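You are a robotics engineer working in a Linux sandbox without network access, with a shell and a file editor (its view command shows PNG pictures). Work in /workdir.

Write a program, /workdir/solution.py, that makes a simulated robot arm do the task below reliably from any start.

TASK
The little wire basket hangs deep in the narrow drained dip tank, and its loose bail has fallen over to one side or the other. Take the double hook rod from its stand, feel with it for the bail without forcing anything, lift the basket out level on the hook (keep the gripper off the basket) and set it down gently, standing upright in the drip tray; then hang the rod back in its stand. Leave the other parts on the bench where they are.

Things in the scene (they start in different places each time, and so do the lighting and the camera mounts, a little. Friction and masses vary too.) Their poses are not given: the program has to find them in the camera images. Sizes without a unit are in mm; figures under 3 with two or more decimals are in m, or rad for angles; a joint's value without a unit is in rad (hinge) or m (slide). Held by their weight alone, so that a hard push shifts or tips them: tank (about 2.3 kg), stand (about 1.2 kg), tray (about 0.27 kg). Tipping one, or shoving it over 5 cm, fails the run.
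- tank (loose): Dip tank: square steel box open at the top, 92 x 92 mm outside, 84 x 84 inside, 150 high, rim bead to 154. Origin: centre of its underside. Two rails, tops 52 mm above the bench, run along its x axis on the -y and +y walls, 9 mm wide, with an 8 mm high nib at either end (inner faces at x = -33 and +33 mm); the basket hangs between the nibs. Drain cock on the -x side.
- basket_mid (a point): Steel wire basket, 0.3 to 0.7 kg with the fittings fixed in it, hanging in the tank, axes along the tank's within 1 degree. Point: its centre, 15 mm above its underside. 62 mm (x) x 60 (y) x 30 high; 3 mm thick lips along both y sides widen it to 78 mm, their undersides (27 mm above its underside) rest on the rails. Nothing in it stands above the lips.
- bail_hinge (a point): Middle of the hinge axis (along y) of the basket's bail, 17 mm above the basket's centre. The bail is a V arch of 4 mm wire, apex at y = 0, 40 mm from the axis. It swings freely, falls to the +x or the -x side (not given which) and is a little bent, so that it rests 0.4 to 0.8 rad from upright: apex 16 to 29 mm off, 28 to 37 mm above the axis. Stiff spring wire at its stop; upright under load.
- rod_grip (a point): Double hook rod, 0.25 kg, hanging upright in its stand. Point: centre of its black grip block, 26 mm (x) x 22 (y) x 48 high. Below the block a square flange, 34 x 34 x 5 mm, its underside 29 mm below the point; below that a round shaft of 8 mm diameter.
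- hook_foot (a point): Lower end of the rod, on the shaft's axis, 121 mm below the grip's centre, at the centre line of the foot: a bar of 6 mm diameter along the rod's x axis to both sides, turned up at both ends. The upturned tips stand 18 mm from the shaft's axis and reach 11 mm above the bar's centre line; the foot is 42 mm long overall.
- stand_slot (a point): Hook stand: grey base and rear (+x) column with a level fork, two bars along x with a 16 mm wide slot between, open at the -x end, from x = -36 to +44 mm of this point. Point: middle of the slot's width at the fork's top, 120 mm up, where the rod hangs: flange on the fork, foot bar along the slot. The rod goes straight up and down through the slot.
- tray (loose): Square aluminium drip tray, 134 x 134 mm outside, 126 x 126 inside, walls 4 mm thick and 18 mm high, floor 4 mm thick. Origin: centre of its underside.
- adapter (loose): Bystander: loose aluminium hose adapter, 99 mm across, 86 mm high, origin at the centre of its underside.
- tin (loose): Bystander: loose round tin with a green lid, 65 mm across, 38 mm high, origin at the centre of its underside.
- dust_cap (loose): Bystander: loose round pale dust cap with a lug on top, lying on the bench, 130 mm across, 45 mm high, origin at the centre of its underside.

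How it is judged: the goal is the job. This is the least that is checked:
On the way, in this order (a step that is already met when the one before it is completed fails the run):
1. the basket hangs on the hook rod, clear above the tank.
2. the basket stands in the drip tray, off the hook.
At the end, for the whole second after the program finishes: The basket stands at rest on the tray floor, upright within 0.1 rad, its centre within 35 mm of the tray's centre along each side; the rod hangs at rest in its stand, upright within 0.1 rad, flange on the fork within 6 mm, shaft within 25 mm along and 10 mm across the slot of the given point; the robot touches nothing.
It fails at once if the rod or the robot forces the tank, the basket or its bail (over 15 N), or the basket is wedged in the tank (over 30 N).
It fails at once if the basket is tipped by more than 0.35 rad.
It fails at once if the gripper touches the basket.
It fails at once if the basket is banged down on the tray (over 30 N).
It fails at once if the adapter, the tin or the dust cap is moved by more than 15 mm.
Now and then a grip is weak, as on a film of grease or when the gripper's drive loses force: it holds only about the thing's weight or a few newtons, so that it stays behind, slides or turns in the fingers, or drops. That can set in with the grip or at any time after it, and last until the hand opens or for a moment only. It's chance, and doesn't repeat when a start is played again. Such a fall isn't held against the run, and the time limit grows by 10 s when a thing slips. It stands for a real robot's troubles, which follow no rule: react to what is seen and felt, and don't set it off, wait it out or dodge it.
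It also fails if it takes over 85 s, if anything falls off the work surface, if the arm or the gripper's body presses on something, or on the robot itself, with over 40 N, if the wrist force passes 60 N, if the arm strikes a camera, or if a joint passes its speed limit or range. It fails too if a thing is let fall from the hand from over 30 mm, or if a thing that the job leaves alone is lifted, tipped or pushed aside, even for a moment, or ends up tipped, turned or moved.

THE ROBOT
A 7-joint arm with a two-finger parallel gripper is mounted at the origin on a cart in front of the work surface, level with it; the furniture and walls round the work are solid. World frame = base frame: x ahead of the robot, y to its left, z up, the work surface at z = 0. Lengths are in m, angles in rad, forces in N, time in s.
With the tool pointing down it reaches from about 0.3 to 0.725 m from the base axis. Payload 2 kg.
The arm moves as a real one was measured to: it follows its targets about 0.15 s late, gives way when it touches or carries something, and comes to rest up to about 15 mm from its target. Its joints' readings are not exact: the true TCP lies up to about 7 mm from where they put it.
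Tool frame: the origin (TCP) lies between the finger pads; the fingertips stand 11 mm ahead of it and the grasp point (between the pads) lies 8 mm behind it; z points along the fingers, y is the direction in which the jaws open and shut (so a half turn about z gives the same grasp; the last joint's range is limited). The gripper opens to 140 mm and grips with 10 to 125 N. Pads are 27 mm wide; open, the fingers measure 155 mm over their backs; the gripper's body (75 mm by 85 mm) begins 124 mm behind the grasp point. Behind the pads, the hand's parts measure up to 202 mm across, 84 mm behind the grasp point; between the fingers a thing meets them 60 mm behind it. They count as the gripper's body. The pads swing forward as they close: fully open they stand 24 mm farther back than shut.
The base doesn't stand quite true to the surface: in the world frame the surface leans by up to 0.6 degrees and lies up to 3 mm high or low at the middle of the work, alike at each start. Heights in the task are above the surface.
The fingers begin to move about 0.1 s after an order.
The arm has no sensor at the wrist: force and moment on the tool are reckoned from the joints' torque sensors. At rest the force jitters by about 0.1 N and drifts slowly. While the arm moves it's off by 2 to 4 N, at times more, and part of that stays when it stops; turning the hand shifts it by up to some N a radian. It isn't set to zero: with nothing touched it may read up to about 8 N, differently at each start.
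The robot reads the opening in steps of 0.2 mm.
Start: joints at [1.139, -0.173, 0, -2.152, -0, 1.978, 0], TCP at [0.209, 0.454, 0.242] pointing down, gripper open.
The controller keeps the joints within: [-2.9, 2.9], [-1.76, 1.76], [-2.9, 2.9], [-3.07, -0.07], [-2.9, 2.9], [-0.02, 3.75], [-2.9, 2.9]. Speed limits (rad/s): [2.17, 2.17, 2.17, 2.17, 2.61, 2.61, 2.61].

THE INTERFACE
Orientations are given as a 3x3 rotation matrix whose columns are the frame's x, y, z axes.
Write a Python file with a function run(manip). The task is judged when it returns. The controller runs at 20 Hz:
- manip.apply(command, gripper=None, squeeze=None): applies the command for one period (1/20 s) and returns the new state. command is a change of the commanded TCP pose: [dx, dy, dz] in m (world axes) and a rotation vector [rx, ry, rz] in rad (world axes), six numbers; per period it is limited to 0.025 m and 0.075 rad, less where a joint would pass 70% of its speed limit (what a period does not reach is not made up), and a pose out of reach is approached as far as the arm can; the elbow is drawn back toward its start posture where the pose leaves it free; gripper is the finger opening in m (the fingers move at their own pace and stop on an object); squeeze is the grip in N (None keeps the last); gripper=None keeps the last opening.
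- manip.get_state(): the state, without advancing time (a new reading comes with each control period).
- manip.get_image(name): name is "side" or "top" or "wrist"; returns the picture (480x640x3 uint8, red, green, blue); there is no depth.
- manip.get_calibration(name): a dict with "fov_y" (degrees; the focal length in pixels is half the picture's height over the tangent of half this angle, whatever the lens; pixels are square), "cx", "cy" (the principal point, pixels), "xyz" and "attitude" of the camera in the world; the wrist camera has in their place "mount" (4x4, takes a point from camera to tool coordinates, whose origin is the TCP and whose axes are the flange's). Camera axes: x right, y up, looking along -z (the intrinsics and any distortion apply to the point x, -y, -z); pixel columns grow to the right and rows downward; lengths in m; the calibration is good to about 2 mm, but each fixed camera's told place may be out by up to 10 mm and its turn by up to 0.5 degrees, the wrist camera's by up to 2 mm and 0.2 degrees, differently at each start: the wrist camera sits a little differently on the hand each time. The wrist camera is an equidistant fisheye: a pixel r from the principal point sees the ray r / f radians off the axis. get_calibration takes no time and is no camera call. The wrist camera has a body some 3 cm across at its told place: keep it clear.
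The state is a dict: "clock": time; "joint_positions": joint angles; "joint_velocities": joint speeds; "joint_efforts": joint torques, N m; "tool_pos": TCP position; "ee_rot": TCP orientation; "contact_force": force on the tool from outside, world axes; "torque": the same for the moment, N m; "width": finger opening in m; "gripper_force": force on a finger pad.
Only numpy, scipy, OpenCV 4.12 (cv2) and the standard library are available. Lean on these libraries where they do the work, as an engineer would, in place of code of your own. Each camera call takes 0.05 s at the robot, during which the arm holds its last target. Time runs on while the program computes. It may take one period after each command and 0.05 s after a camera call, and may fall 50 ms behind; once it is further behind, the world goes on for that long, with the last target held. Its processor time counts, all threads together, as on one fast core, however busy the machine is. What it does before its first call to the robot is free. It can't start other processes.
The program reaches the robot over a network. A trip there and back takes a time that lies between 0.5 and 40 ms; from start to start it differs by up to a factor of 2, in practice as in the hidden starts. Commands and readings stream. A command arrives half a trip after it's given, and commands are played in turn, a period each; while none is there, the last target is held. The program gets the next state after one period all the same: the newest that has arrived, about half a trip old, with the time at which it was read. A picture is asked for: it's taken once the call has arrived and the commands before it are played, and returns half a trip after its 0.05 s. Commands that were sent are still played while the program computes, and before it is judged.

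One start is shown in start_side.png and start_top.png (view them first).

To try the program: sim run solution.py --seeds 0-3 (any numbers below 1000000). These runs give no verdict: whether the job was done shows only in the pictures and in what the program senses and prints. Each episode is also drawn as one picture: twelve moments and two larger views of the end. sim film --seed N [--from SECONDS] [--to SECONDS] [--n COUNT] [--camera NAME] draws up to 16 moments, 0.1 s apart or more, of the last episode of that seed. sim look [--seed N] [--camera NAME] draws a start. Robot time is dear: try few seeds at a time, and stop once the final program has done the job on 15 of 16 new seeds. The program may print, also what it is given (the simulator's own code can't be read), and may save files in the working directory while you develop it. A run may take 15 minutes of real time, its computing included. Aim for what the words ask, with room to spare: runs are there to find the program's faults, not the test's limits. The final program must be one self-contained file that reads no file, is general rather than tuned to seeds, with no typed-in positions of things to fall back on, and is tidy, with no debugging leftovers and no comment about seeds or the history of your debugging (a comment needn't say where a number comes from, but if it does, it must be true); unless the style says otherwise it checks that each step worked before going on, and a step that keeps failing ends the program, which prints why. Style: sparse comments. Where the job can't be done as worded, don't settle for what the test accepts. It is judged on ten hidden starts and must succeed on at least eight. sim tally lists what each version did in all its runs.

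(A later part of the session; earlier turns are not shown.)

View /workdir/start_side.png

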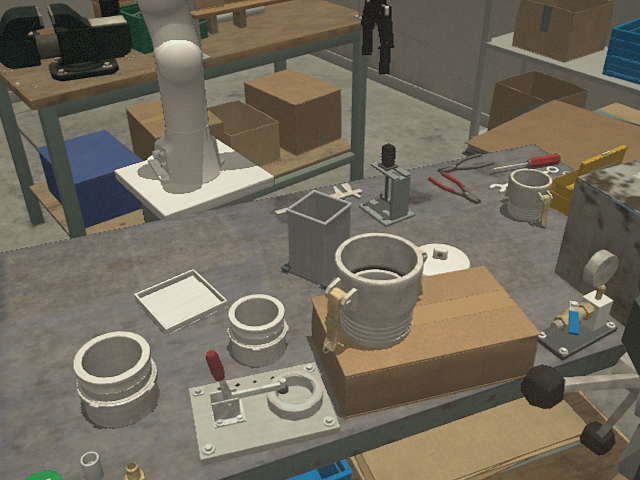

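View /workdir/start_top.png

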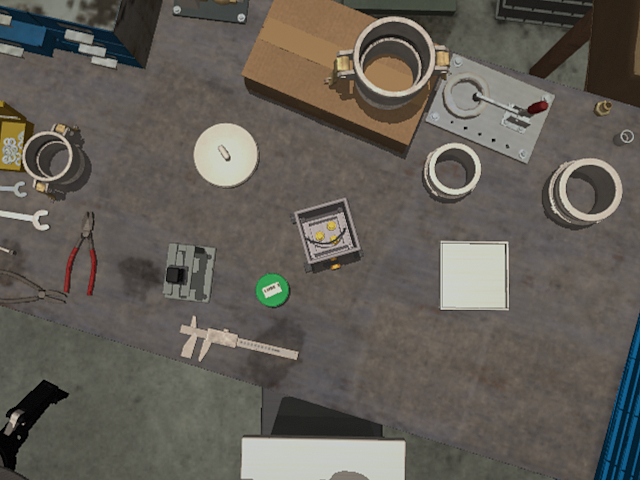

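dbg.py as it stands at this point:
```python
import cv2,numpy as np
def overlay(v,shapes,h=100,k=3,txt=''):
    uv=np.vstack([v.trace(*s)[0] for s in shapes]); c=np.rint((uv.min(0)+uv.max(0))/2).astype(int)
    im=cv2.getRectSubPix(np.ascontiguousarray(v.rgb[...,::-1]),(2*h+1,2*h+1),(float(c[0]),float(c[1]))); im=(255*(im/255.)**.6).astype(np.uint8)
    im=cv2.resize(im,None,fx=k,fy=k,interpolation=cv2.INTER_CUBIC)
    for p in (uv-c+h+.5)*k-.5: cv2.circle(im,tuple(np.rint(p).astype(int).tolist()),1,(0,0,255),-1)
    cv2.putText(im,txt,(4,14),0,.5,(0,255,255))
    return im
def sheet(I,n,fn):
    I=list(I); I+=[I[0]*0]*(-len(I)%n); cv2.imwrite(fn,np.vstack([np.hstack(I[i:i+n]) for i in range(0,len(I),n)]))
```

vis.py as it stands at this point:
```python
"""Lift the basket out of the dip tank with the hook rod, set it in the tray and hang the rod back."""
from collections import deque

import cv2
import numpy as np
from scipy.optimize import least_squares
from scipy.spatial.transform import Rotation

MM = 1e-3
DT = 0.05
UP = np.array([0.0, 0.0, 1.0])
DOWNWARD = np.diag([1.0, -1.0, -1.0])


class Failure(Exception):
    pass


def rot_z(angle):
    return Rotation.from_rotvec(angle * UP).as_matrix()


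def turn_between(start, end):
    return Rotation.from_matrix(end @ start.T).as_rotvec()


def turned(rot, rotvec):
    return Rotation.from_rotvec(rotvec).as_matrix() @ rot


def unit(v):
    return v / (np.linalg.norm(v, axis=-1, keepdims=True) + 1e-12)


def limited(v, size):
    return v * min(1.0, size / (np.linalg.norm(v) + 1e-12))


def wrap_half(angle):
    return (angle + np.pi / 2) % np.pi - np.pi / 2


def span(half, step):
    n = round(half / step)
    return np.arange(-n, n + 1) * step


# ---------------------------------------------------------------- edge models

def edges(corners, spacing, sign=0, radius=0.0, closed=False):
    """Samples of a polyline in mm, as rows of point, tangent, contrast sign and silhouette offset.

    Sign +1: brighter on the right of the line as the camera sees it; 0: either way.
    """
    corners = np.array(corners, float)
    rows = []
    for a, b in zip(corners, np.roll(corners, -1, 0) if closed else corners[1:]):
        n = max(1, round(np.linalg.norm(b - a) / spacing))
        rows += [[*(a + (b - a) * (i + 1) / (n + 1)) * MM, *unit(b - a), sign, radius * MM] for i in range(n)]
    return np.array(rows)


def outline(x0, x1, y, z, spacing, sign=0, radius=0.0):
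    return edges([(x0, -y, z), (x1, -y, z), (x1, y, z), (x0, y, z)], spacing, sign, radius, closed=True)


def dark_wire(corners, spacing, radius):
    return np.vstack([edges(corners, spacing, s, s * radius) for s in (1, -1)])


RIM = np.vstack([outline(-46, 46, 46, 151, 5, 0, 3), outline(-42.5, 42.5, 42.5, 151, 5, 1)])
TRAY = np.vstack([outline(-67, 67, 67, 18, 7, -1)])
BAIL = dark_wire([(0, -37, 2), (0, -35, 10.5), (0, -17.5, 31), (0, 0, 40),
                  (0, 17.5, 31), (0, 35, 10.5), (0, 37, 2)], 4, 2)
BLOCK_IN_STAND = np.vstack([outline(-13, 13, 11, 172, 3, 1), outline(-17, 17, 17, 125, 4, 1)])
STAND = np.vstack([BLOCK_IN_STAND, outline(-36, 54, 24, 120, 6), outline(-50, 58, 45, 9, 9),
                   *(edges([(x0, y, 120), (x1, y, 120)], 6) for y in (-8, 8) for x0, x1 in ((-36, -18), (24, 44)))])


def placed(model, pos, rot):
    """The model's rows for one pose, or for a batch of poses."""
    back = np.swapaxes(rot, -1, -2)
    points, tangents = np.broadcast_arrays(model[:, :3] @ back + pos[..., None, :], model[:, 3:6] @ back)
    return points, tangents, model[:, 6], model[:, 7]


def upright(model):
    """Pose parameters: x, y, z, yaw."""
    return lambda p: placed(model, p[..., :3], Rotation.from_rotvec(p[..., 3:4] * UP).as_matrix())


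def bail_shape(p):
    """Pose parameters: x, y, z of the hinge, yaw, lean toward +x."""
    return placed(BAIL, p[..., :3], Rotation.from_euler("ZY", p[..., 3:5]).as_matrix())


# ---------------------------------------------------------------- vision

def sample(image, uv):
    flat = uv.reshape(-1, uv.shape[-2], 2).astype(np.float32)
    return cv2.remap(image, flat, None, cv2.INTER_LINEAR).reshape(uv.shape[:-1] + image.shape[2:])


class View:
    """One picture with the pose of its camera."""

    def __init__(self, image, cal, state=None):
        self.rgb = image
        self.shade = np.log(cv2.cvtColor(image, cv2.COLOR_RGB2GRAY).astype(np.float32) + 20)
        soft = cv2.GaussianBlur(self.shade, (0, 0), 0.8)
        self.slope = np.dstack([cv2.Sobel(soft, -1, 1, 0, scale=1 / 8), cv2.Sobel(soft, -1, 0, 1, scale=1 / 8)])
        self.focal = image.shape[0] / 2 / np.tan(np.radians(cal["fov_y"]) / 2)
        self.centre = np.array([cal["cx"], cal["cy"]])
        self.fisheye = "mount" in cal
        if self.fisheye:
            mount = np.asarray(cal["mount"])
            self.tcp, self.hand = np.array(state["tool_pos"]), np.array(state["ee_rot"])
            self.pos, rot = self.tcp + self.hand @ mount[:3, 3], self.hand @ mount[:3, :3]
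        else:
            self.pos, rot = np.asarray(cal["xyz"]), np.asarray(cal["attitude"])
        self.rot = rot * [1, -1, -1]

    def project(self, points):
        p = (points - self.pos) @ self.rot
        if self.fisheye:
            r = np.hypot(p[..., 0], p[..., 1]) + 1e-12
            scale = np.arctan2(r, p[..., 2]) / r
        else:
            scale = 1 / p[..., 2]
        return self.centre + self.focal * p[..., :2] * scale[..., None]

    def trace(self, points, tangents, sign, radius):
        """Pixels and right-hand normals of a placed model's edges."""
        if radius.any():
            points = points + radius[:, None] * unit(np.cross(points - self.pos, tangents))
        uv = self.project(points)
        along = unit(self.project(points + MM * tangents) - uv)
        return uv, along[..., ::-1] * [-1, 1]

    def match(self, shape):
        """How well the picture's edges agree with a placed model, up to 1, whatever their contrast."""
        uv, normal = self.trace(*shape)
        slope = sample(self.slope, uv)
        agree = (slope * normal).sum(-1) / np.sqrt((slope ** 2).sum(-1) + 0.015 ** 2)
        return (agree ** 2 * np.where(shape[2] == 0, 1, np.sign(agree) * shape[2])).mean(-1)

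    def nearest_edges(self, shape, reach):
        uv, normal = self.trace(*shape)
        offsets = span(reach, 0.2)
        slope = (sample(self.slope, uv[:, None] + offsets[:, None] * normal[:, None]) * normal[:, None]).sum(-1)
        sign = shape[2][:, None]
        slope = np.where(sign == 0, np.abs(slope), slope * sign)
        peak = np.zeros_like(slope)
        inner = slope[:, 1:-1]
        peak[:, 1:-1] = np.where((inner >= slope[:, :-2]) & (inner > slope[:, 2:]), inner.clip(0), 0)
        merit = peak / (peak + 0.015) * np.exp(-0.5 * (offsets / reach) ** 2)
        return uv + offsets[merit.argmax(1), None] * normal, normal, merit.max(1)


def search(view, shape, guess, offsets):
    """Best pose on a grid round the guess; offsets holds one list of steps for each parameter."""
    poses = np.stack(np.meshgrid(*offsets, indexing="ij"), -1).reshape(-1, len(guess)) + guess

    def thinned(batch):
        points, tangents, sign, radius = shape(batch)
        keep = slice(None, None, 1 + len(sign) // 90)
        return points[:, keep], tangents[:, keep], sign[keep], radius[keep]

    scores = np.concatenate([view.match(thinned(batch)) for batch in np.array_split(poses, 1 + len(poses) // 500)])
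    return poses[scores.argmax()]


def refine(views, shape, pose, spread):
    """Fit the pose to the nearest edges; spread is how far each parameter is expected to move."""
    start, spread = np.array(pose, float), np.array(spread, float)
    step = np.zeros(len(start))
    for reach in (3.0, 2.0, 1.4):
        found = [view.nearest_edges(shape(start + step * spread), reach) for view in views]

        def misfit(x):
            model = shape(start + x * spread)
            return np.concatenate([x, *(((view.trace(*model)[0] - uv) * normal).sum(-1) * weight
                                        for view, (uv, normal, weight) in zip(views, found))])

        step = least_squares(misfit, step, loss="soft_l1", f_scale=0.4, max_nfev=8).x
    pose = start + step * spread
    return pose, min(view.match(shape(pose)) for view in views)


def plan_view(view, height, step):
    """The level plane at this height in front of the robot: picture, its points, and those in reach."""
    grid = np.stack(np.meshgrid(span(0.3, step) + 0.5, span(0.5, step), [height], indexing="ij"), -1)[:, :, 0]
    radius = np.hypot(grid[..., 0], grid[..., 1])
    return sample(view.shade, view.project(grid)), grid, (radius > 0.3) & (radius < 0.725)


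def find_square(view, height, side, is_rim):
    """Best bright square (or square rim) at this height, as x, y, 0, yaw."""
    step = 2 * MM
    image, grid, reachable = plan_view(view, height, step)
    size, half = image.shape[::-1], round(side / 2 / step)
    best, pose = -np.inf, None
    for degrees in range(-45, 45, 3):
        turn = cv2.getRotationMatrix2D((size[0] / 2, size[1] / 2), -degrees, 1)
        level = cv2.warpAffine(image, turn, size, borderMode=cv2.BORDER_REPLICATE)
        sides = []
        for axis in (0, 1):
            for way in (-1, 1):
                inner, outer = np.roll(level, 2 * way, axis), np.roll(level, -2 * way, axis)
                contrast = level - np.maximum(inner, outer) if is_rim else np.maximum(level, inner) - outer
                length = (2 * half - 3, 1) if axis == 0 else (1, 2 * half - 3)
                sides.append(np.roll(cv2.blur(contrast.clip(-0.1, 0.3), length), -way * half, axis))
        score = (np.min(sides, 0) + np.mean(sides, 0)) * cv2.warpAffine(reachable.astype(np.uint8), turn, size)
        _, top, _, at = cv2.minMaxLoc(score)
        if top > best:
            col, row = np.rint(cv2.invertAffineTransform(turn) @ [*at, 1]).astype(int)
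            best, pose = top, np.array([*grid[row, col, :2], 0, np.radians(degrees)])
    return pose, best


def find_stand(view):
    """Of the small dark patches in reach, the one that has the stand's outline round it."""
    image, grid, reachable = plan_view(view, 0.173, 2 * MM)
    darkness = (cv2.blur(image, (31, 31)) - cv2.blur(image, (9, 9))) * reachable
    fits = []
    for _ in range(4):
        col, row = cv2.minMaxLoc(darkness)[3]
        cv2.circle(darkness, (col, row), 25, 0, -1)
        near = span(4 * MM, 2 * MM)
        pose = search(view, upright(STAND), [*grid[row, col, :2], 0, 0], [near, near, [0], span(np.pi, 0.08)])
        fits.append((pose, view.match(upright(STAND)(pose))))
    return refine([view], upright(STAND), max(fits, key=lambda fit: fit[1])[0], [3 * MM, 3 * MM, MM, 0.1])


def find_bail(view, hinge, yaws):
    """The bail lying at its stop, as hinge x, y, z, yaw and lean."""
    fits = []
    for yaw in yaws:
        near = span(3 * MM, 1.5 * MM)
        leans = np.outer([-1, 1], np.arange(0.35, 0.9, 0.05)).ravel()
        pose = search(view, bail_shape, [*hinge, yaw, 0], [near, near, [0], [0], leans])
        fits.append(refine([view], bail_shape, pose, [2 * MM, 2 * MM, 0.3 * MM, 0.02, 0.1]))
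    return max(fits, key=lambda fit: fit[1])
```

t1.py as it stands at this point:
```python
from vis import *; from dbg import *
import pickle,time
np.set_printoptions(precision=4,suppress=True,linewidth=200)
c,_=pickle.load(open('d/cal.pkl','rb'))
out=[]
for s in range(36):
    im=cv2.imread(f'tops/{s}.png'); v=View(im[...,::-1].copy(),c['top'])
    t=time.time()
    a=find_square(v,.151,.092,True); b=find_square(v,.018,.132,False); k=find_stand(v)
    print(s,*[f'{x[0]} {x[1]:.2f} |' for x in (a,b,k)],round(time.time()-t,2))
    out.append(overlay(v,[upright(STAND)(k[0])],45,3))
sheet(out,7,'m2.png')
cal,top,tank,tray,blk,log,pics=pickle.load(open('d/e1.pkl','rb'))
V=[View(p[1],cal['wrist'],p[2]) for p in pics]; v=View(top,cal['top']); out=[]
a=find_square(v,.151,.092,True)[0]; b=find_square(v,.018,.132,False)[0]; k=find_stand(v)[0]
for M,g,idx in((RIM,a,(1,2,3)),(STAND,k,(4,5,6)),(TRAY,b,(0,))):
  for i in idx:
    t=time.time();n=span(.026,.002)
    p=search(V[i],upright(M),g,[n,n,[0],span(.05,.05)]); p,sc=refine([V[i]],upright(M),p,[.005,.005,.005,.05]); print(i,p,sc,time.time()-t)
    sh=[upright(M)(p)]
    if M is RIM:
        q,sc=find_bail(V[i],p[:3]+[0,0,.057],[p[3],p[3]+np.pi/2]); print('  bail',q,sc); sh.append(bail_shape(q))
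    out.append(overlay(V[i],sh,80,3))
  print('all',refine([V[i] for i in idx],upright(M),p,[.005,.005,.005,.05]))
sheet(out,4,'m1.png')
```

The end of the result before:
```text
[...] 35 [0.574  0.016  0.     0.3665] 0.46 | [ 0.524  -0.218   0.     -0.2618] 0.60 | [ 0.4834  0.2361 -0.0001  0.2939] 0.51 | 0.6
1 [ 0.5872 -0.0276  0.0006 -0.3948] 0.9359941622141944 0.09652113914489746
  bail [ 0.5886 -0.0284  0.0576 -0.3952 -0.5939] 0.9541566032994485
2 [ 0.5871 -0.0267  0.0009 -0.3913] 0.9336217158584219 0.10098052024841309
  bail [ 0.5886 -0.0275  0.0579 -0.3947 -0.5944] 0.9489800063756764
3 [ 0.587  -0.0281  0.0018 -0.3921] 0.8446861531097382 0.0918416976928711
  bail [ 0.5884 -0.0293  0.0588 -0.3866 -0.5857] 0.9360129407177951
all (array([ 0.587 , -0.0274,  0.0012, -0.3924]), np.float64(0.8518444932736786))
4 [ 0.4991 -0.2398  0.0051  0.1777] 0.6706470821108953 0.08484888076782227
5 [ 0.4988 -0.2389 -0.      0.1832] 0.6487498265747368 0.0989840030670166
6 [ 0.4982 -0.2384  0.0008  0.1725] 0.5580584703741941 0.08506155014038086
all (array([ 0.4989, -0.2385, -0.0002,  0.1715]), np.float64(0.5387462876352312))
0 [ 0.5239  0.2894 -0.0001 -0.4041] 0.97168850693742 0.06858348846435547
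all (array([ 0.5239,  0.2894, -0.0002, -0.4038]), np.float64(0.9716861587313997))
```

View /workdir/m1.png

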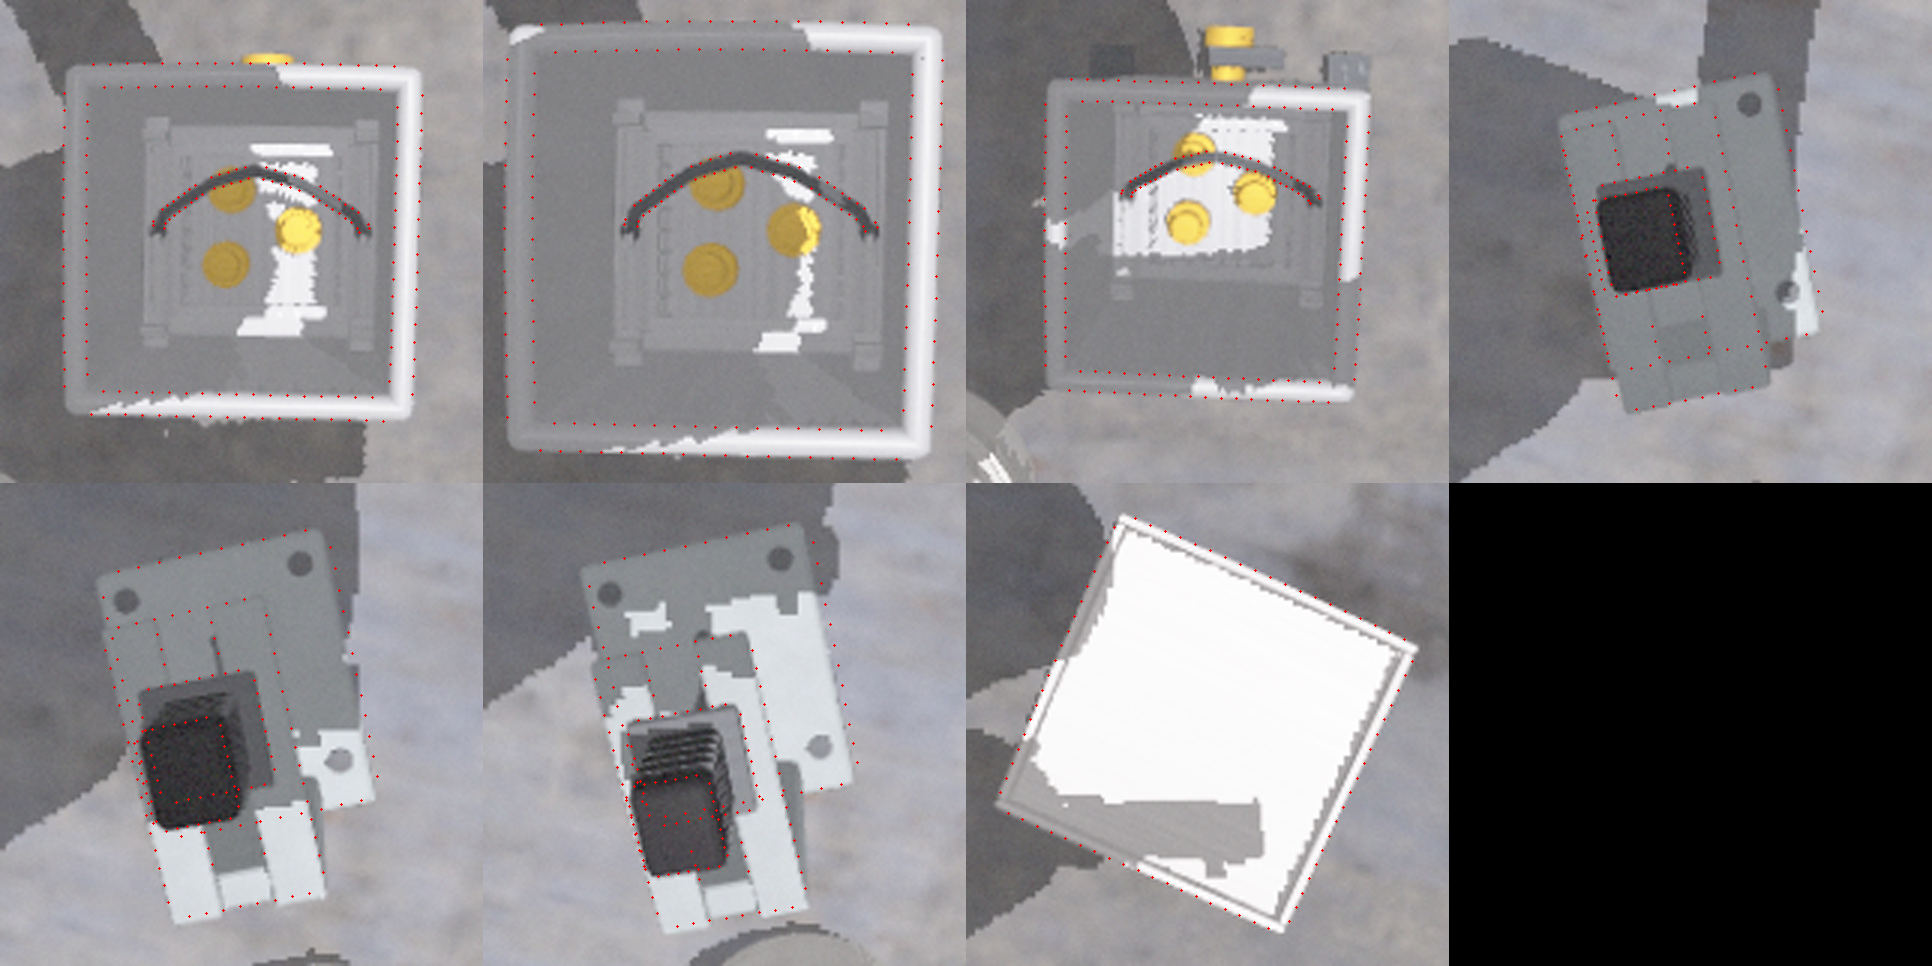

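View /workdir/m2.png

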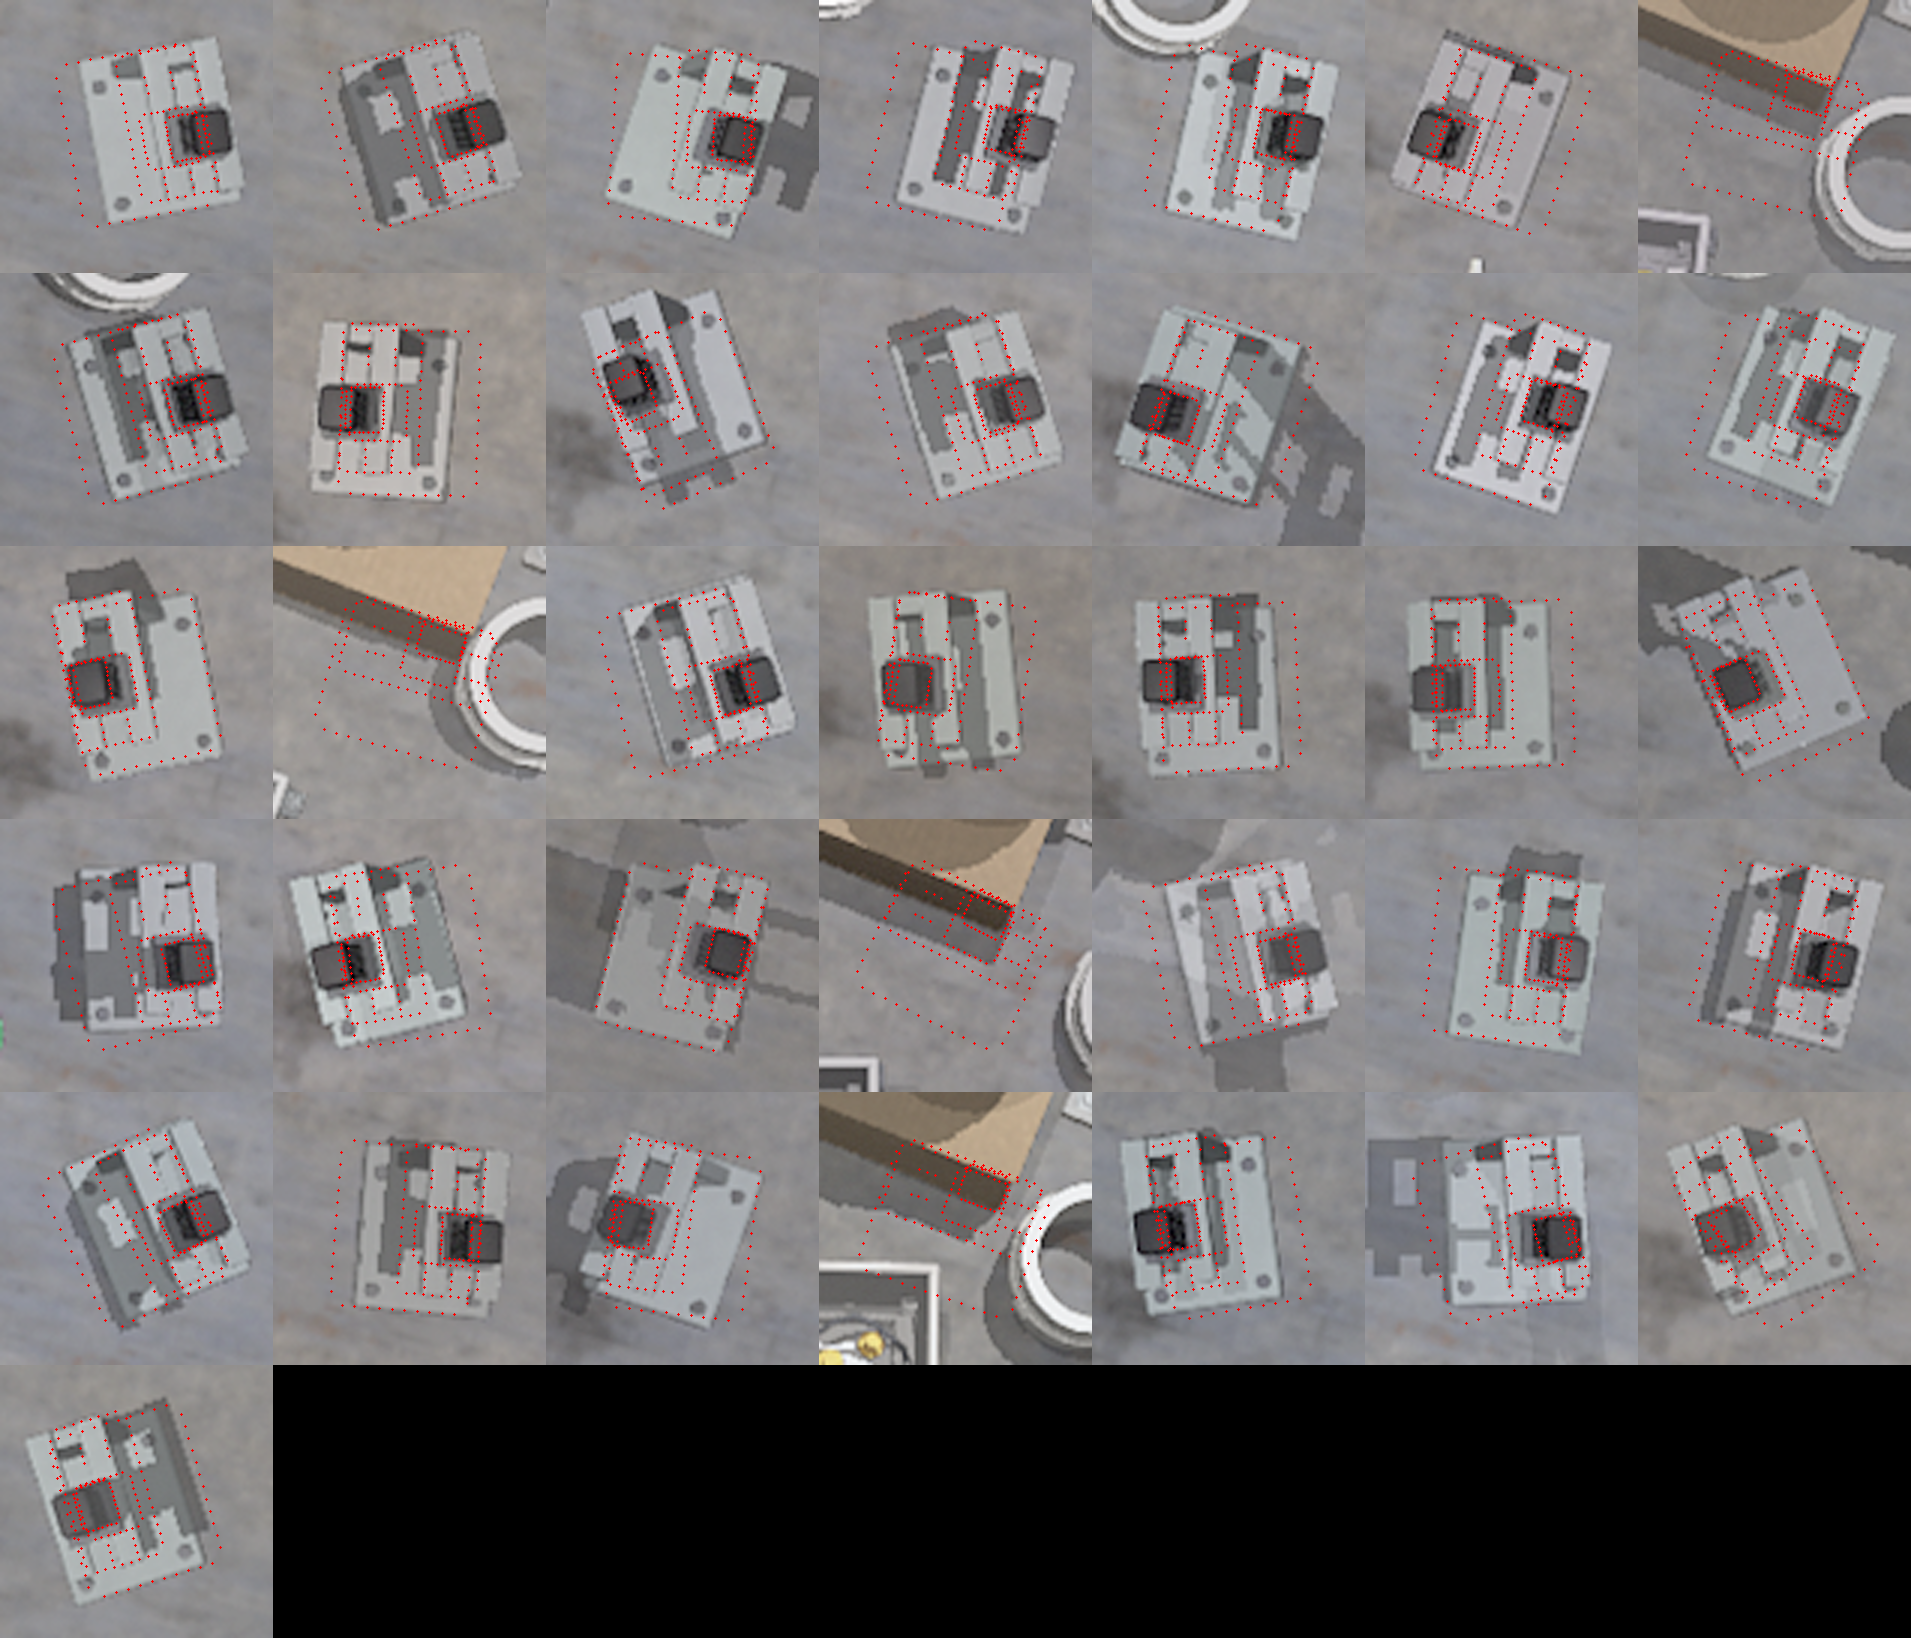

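```bash
cd /workdir; python3 - <<'E'
s=open('vis.py').read()
a=s.index('def find_square');b=s.index('def find_bail')
s=s[:a]+'''def peaks(score, count):
    """Row and column of the highest separate peaks."""
    score = score.astype(np.float32)
    for _ in range(count):
        col, row = cv2.minMaxLoc(score)[3]
        cv2.circle(score, (col, row), 20, float(score.min()), -1)
        yield row, col


def locate(view, model, guess, reach, swing):
    """Pose (x, y, z, yaw) and match of an upright model, searched within reach and swing of the guess."""
    near = span(reach, 2 * MM)
    pose = search(view, upright(model), guess, [near, near, [0], span(swing, 0.07)])
    return refine([view], upright(model), pose, [5 * MM, 5 * MM, 4 * MM if view.fisheye else 0.1 * MM, 0.05])


def find_square(view, model, height, side, is_rim):
    """Find the bright square (or square rim) at this height in the overhead picture."""
    step = 2 * MM
    image, grid, reachable = plan_view(view, height, step)
    size, half = image.shape[::-1], round(side / 2 / step)
    angles, scores = np.arange(-45, 45, 5), []
    for degrees in angles:
        turn = cv2.getRotationMatrix2D((size[0] / 2, size[1] / 2), -float(degrees), 1)
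        level = cv2.warpAffine(image, turn, size, borderMode=cv2.BORDER_REPLICATE)
        sides = []
        for axis in (0, 1):
            for way in (-1, 1):
                inner, outer = np.roll(level, 2 * way, axis), np.roll(level, -2 * way, axis)
                contrast = level - np.maximum(inner, outer) if is_rim else np.maximum(level, inner) - outer
                length = (2 * half - 3, 1) if axis == 0 else (1, 2 * half - 3)
                sides.append(np.roll(cv2.blur(contrast.clip(-0.1, 0.3), length), -way * half, axis))
        scores.append(cv2.warpAffine(np.min(sides, 0) + np.mean(sides, 0), turn, size, flags=cv2.WARP_INVERSE_MAP))
    scores = np.array(scores)
    fits = [locate(view, model, [*grid[row, col, :2], 0, np.radians(angles[scores[:, row, col].argmax()])], 4 * MM, 0.07)
            for row, col in peaks(scores.max(0) * reachable, 3)]
    DBG.append([round(float(f[1]),2) for f in fits])
    return max(fits, key=lambda fit: fit[1])

DBG=[]
def find_stand(view):
    """Find the small dark patch that has the stand's outline round it in the overhead picture."""
    image, grid, reachable = plan_view(view, 0.155, 2 * MM)
    darkness = (cv2.morphologyEx(image, cv2.MORPH_CLOSE, np.ones((27, 27))) - image).clip(0, 0.7)
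    darkness = cv2.blur(darkness, (13, 13)) * reachable
    fits = [locate(view, STAND, [*grid[row, col, :2], 0, 0], 4 * MM, np.pi) for row, col in peaks(darkness, 4)]
    DBG.append([round(float(f[1]),2) for f in fits])
    return max(fits, key=lambda fit: fit[1])


'''+s[b:]
s=s.replace("outline(-50, 58, 45, 9, 9)","outline(-50, 57, 44, 8, 6, -1)")
open('vis.py','w').write(s)
E
cat > t1.py <<'E'
from vis import *; from dbg import *
import pickle,time
np.set_printoptions(precision=3,suppress=True,linewidth=200)
c,_=pickle.load(open('d/cal.pkl','rb'))
out=[]
for s in range(36):
    im=cv2.imread(f'tops/{s}.png'); v=View(im[...,::-1].copy(),c['top'])
    t=time.time()
    a=find_square(v,RIM,.151,.092,True); b=find_square(v,TRAY,.018,.132,False); k=find_stand(v)
    print(s,*[f'{x[0][[0,1,3]]} {d} |' for x,d in zip((a,b,k),DBG[-3:])],round(time.time()-t,2))
    out.append(overlay(v,[upright(STAND)(k[0])],45,2))
sheet(out,9,'m2.png')
E
python3 t1.py
```

View /workdir/m2.png

```text
0 [ 0.589 -0.022 -0.394] [0.99, 0.38, 0.38] | [ 0.524  0.295 -0.405] [0.99, 0.41, 0.13] | [ 0.503 -0.233  0.175] [0.19, 0.64, 0.29, 0.33] | 0.74
1 [0.607 0.022 0.133] [0.98, 0.17, 0.34] | [ 0.547  0.297 -0.259] [0.98, 0.36, 0.27] | [ 0.534 -0.239  0.282] [0.21, 0.28, 0.58, 0.34] | 0.76
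2 [ 0.581 -0.004 -0.297] [0.97, 0.27, 0.32] | [ 0.518  0.289 -0.249] [0.99, 0.36, 0.34] | [ 0.512 -0.239 -0.321] [0.22, 0.27, 0.67, 0.21] | 0.77
3 [ 0.567 -0.016  0.075] [0.97, 0.22, 0.43] | [0.487 0.264 0.028] [0.99, 0.38, 0.11] | [ 0.539 -0.281 -0.259] [0.18, 0.32, 0.57, 0.25] | 0.6
4 [ 0.598  0.026 -0.307] [0.98, 0.25, 0.4] | [0.487 0.279 0.009] [0.99, 0.34, 0.28] | [ 0.521 -0.24  -0.226] [0.22, 0.59, 0.25, 0.44] | 0.91
5 [ 0.607  0.047 -0.152] [0.93, 0.32, 0.36] | [ 0.48  -0.212 -0.195] [0.98, 0.37, 0.06] | [ 0.475  0.266 -0.372] [0.23, 0.33, 0.64, 0.29] | 0.65
6 [ 0.6    0.006 -0.12 ] [0.97, 0.24, 0.15] | [ 0.527 -0.266  0.256] [0.98, 0.43, 0.13] | [ 0.56   0.291 -0.144] [0.21, 0.52, 0.26, 0.34] | 0.65
7 [ 0.609  0.076 -0.2  ] [0.97, 0.26, 0.44] | [ 0.504  0.331 -0.158] [0.98, 0.17, 0.21] | [ 0.549 -0.23   0.257] [0.64, 0.3, 0.36, 0.23] | 0.55
8 [0.57  0.07  0.257] [0.97, 0.13, 0.5] | [ 0.483 -0.244 -0.165] [0.98, 0.37, 0.39] | [ 0.524  0.276 -0.082] [0.15, 0.7, 0.29, 0.2] | 0.5
9 [ 0.624 -0.035 -0.108] [0.98, 0.32, 0.12] | [ 0.528 -0.276  0.066] [0.99, 0.38, 0.17] | [0.527 0.281 0.328] [0.16, 0.32, 0.7, 0.44] | 0.56
10 [ 0.625  0.008 -0.254] [0.97, 0.34, 0.03] | [ 0.51   0.27  -0.101] [0.99, 0.4, 0.39] | [ 0.519 -0.193  0.289] [0.16, 0.25, 0.74, 0.4] | 0.69
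11 [ 0.543  0.012 -0.386] [0.99, 0.33, 0.36] | [ 0.515 -0.247  0.004] [0.99, 0.36, 0.21] | [ 0.466  0.306 -0.3  ] [0.18, 0.71, 0.27, 0.31] | 0.6
12 [ 0.571  0.067 -0.287] [0.81, 0.14, 0.42] | [0.507 0.267 0.003] [0.99, 0.38, 0.2] | [ 0.533 -0.211 -0.335] [0.23, 0.72, 0.33, 0.24] | 0.5
13 [ 0.629  0.046 -0.172] [0.99, 0.17, 0.32] | [0.492 0.3   0.271] [0.99, 0.36, 0.18] | [ 0.552 -0.222 -0.39 ] [0.19, 0.58, 0.26, 0.18] | 0.54
14 [0.598 0.002 0.315] [0.96, 0.26, 0.4] | [ 0.496 -0.251 -0.324] [0.99, 0.15, 0.31] | [0.499 0.282 0.189] [0.19, 0.3, 0.67, 0.32] | 0.55
15 [ 0.605  0.042 -0.358] [0.97, 0.34, 0.37] | [ 0.508 -0.227  0.281] [0.98, 0.34, 0.12] | [ 0.515  0.249 -0.127] [0.23, 0.26, 0.59, 0.41] | 0.58
16 [ 0.6    0.003 -0.118] [0.98, 0.1, 0.31] | [0.525 0.235 0.163] [0.97, 0.39, 0.17] | [ 0.484 -0.231  0.214] [0.22, 0.31, 0.47, 0.33] | 0.52
17 [ 0.626 -0.021 -0.086] [0.96, 0.29, 0.37] | [ 0.546 -0.29   0.1  ] [0.98, 0.37, 0.28] | [0.498 0.269 0.113] [0.19, 0.65, 0.32, 0.4] | 0.52
18 [ 0.582  0.028 -0.328] [0.9, 0.15, 0.34] | [ 0.509 -0.284  0.197] [0.98, 0.37, 0.3] | [0.542 0.269 0.076] [0.24, 0.69, 0.21, 0.24] | 0.54
19 [ 0.58   0.062 -0.336] [0.94, 0.36, 0.33] | [ 0.499 -0.215 -0.033] [0.99, 0.4, 0.17] | [0.491 0.293 0.044] [0.24, 0.31, 0.68, 0.23] | 0.56
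20 [0.574 0.023 0.038] [0.98, 0.32, 0.32] | [ 0.531 -0.237 -0.159] [0.98, 0.36, 0.13] | [0.501 0.26  0.419] [0.18, 0.29, 0.33, 0.64] | 0.52
21 [ 0.548  0.042 -0.42 ] [0.97, 0.11, 0.33] | [0.478 0.32  0.083] [0.98, 0.37, 0.17] | [ 0.48  -0.209  0.026] [0.33, 0.53, 0.18, 0.22] | 0.55
22 [ 0.56  -0.017  0.109] [0.97, 0.29, 0.32] | [ 0.458 -0.244 -0.374] [0.98, 0.34, 0.17] | [ 0.49   0.3   -1.266] [0.26, 0.31, 0.38, 0.2] | 0.53
23 [ 0.61   0.047 -0.34 ] [0.99, 0.31, 0.43] | [ 0.537  0.323 -0.146] [0.99, 0.41, 0.22] | [ 0.527 -0.226 -0.26 ] [0.32, 0.31, 0.72, 0.24] | 0.51
24 [ 0.588 -0.004  0.   ] [0.99, 0.23, 0.57] | [ 0.527  0.272 -0.072] [0.98, 0.34, 0.24] | [ 0.533 -0.238 -0.34 ] [0.15, 0.26, 0.5, 0.37] | 0.55
25 [ 0.572 -0.022 -0.122] [0.99, 0.32, 0.35] | [0.487 0.271 0.317] [0.99, 0.35, 0.22] | [ 0.489 -0.249  0.208] [0.27, 0.73, 0.19, 0.35] | 0.52
26 [ 0.561  0.034 -0.168] [0.94, 0.19, 0.33] | [ 0.475  0.251 -0.212] [0.98, 0.17, 0.27] | [ 0.492 -0.224 -0.114] [0.18, 0.54, 0.26, 0.28] | 0.54
27 [ 0.614  0.012 -0.158] [0.98, 0.14, 0.38] | [ 0.56   0.312 -0.275] [0.99, 0.41, 0.37] | [ 0.501 -0.195  2.87 ] [0.34, 0.6, 0.21, 0.23] | 0.56
28 [ 0.615  0.074 -0.351] [0.99, 0.18, 0.45] | [0.473 0.287 0.279] [0.99, 0.36, 0.18] | [ 0.52  -0.211  0.384] [0.31, 0.69, 0.29, 0.34] | 0.62
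29 [ 0.541  0.013 -0.19 ] [0.98, 0.14, 0.33] | [0.467 0.241 0.092] [0.99, 0.37, 0.22] | [ 0.46  -0.268 -0.068] [0.22, 0.54, 0.29, 0.29] | 0.69
30 [0.583 0.002 0.06 ] [0.99, 0.26, 0.29] | [ 0.511 -0.246  0.099] [0.98, 0.4, 0.24] | [ 0.547  0.294 -0.314] [0.18, 0.24, 0.71, 0.22] | 0.59
31 [ 0.62  -0.019 -0.025] [0.97, 0.25, 0.35] | [0.526 0.255 0.383] [0.99, 0.52, 0.38] | [ 0.545 -0.25  -0.265] [0.22, 0.31, 0.51, 0.56] | 0.52
32 [ 0.56   0.033 -0.138] [0.98, 0.33, 0.3] | [ 0.528 -0.239  0.038] [0.99, 0.37, 0.18] | [0.516 0.321 0.136] [0.21, 0.51, 0.33, 0.27] | 0.54
33 [ 0.563  0.011 -0.19 ] [0.98, 0.2, 0.4] | [ 0.492  0.251 -0.353] [0.98, 0.38, 0.3] | [ 0.463 -0.255 -1.52 ] [0.23, 0.44, 0.27, 0.31] | 0.61
34 [0.565 0.054 0.152] [0.98, 0.2, 0.35] | [ 0.533 -0.216  0.168] [0.98, 0.36, 0.18] | [0.507 0.296 0.367] [0.26, 0.54, 0.3, 0.3] | 0.53
35 [0.573 0.016 0.352] [0.97, 0.05, 0.44] | [ 0.526 -0.216 -0.276] [0.98, 0.29, 0.13] | [0.479 0.249 0.319] [0.2, 0.73, 0.25, 0.3] | 0.72
```

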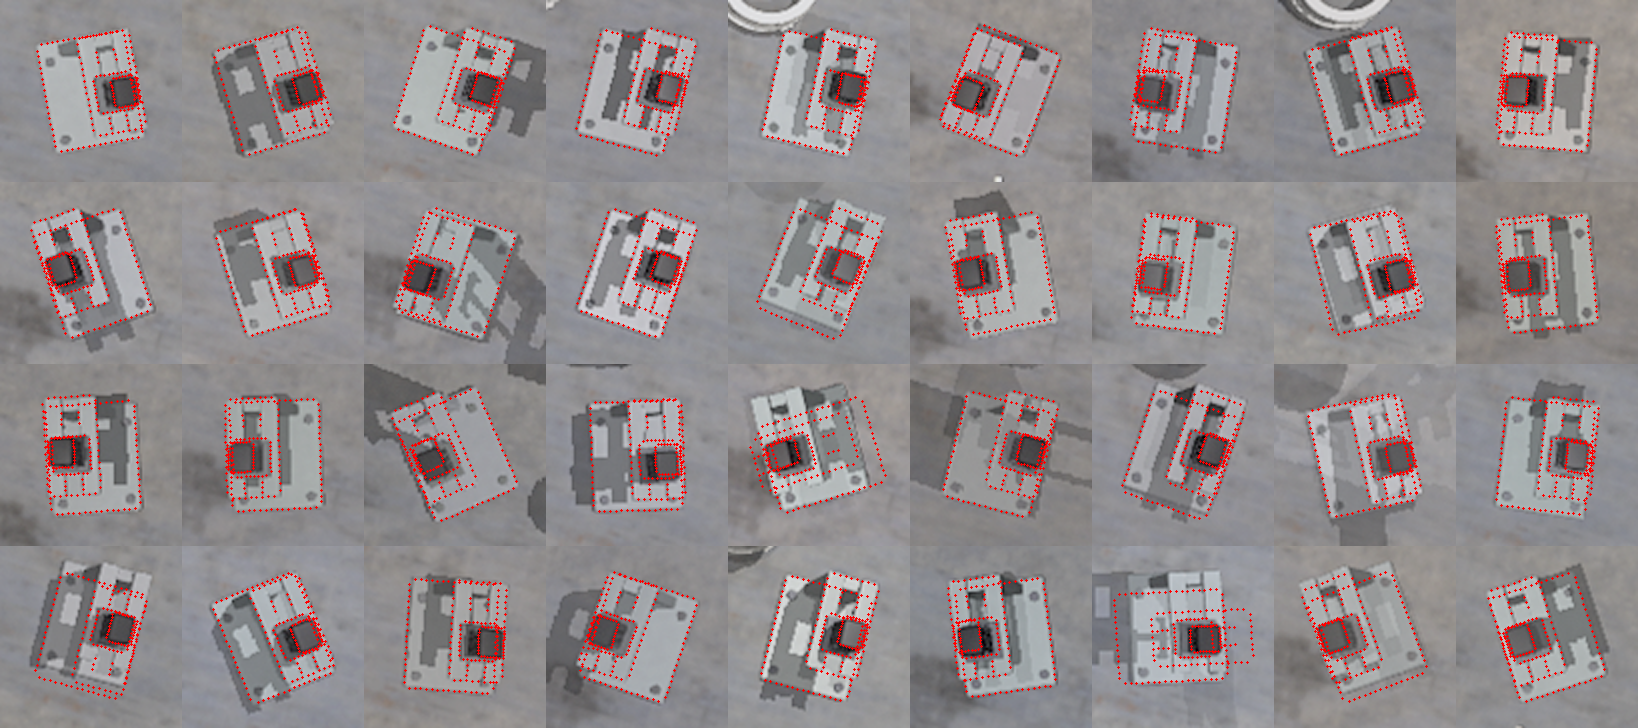

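```bash
cd /workdir; python3 - <<'E'
s=open('vis.py').read()
s=s.replace('''    darkness = (cv2.morphologyEx(image, cv2.MORPH_CLOSE, np.ones((27, 27))) - image).clip(0, 0.7)
    darkness = cv2.blur(darkness, (13, 13)) * reachable
''','''    darkness = (cv2.blur(image, (31, 31)) - cv2.blur(image, (13, 13))) * reachable
''').replace("0, 0], 4 * MM, np.pi) for row, col in peaks(darkness, 4)]","0, 0], 8 * MM, 0.8) for row, col in peaks(darkness, 5)]")
open('vis.py','w').write(s)
import pickle,numpy as np
from scipy.signal import lfilter
from scipy.optimize import least_squares
cal,top,tank,tray,blk,log,pics=pickle.load(open('d/e1.pkl','rb'))
C=np.array([l[0] for l in log]); M=np.array([l[2]['tool_pos'] for l in log]);t=np.array([l[2]['clock'] for l in log])
print(np.diff(t)[:70].round(3))
for ax in range(3):
  for d in (0,1,2):
    def f(p):
        u=np.r_[np.zeros(d),C[:,ax]-C[0,ax]][:len(C)]
        return (lfilter([1-p[0]-p[1]],[1,-p[0],-p[1]],u)+C[0,ax]-M[:,ax])[:250]*1e3
    r=least_squares(f,[.5,0]); print(ax,d,r.x,np.std(r.fun))
E
python3 t1.py | cut -d'|' -f3
```

```text
[0.05  0.05  0.05  0.05  0.05  0.05  0.05  0.05  0.05  0.05  0.05  0.05
 0.05  0.05  0.05  0.05  0.05  0.05  0.05  0.05  0.05  0.05  0.05  0.05
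 0.05  0.05  0.05  0.05  0.05  0.05  0.05  0.05  0.05  0.05  0.05  0.05
 0.05  0.05  0.05  0.05  0.05  0.05  0.05  0.05  0.05  0.05  0.05  0.05
 0.05  0.117 0.05  0.05  0.05  0.05  0.05  0.05  0.05  0.05  0.05  0.05
 0.05  0.05  0.05  0.05  0.05  0.05  0.05  0.05  0.05  0.05 ]
0 0 [ 1.60023176 -0.6783561 ] 5.310938602214932
0 1 [ 1.51945656 -0.6344687 ] 5.31019153633524
0 2 [ 1.39074846 -0.57982278] 5.331874380128686
1 0 [ 1.63199131 -0.70993764] 1.7730698072711764
1 1 [ 1.58628588 -0.69546949] 1.7155641068361718
1 2 [ 1.54407744 -0.7043869 ] 1.763535652148254
2 0 [ 1.584259   -0.66766085] 1.4527094415067663
2 1 [ 1.50535486 -0.62618186] 1.2311069583452392
2 2 [ 1.42214293 -0.60331903] 1.0722496206733034
 [ 0.503 -0.233  0.175] [0.64, 0.18, 0.19, 0.27, 0.27] 
 [ 0.534 -0.239  0.287] [0.2, 0.57, 0.22, 0.31, 0.3] 
 [ 0.512 -0.239 -0.321] [0.19, 0.67, 0.23, 0.24, 0.28] 
 [ 0.539 -0.281 -0.259] [0.17, 0.57, 0.19, 0.31, 0.23] 
 [ 0.521 -0.24  -0.226] [0.59, 0.2, 0.29, 0.22, 0.22] 
 [ 0.475  0.266 -0.372] [0.64, 0.18, 0.24, 0.22, 0.26] 
 [ 0.56   0.291 -0.144] [0.18, 0.52, 0.31, 0.31, 0.3] 
 [ 0.549 -0.23   0.257] [0.19, 0.64, 0.25, 0.3, 0.25] 
 [ 0.524  0.277 -0.085] [0.69, 0.17, 0.24, 0.21, 0.25] 
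 [0.527 0.281 0.328] [0.7, 0.22, 0.25, 0.28, 0.26] 
 [ 0.519 -0.193  0.289] [0.18, 0.74, 0.31, 0.23, 0.25] 
 [ 0.466  0.306 -0.3  ] [0.2, 0.71, 0.33, 0.26, 0.23] 
 [ 0.533 -0.211 -0.336] [0.16, 0.73, 0.21, 0.2, 0.34] 
 [ 0.552 -0.222 -0.39 ] [0.18, 0.2, 0.58, 0.22, 0.3] 
 [0.499 0.282 0.189] [0.17, 0.67, 0.33, 0.18, 0.24] 
 [ 0.515  0.249 -0.127] [0.59, 0.17, 0.27, 0.41, 0.28] 
 [ 0.484 -0.233  0.29 ] [0.56, 0.21, 0.26, 0.26, 0.28] 
 [0.498 0.269 0.113] [0.65, 0.16, 0.31, 0.34, 0.28] 
 [0.542 0.269 0.071] [0.69, 0.19, 0.25, 0.29, 0.21] 
 [0.491 0.293 0.044] [0.18, 0.68, 0.24, 0.27, 0.18] 
 [0.501 0.26  0.419] [0.18, 0.64, 0.24, 0.27, 0.25] 
 [ 0.481 -0.209  0.044] [0.15, 0.52, 0.26, 0.25, 0.22] 
 [0.495 0.306 0.261] [0.46, 0.2, 0.23, 0.22, 0.33] 
 [ 0.527 -0.226 -0.26 ] [0.21, 0.72, 0.29, 0.25, 0.25] 
 [ 0.54  -0.24  -0.338] [0.52, 0.21, 0.22, 0.26, 0.28] 
 [ 0.489 -0.249  0.208] [0.16, 0.73, 0.29, 0.27, 0.31] 
 [ 0.492 -0.224 -0.114] [0.19, 0.54, 0.23, 0.24, 0.23] 
 [ 0.501 -0.195 -0.272] [0.16, 0.59, 0.24, 0.34, 0.29] 
 [ 0.52  -0.211  0.386] [0.21, 0.69, 0.27, 0.18, 0.24] 
 [ 0.46  -0.269 -0.071] [0.56, 0.16, 0.23, 0.18, 0.17] 
 [ 0.547  0.294 -0.314] [0.71, 0.16, 0.29, 0.18, 0.21] 
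 [ 0.545 -0.25  -0.265] [0.19, 0.56, 0.34, 0.26, 0.3] 
 [0.516 0.321 0.136] [0.51, 0.16, 0.25, 0.22, 0.31] 
 [ 0.469 -0.265  0.057] [0.47, 0.15, 0.22, 0.26, 0.31] 
 [0.507 0.296 0.367] [0.54, 0.19, 0.17, 0.25, 0.26] 
 [0.479 0.249 0.319] [0.73, 0.16, 0.31, 0.23, 0.26]
```

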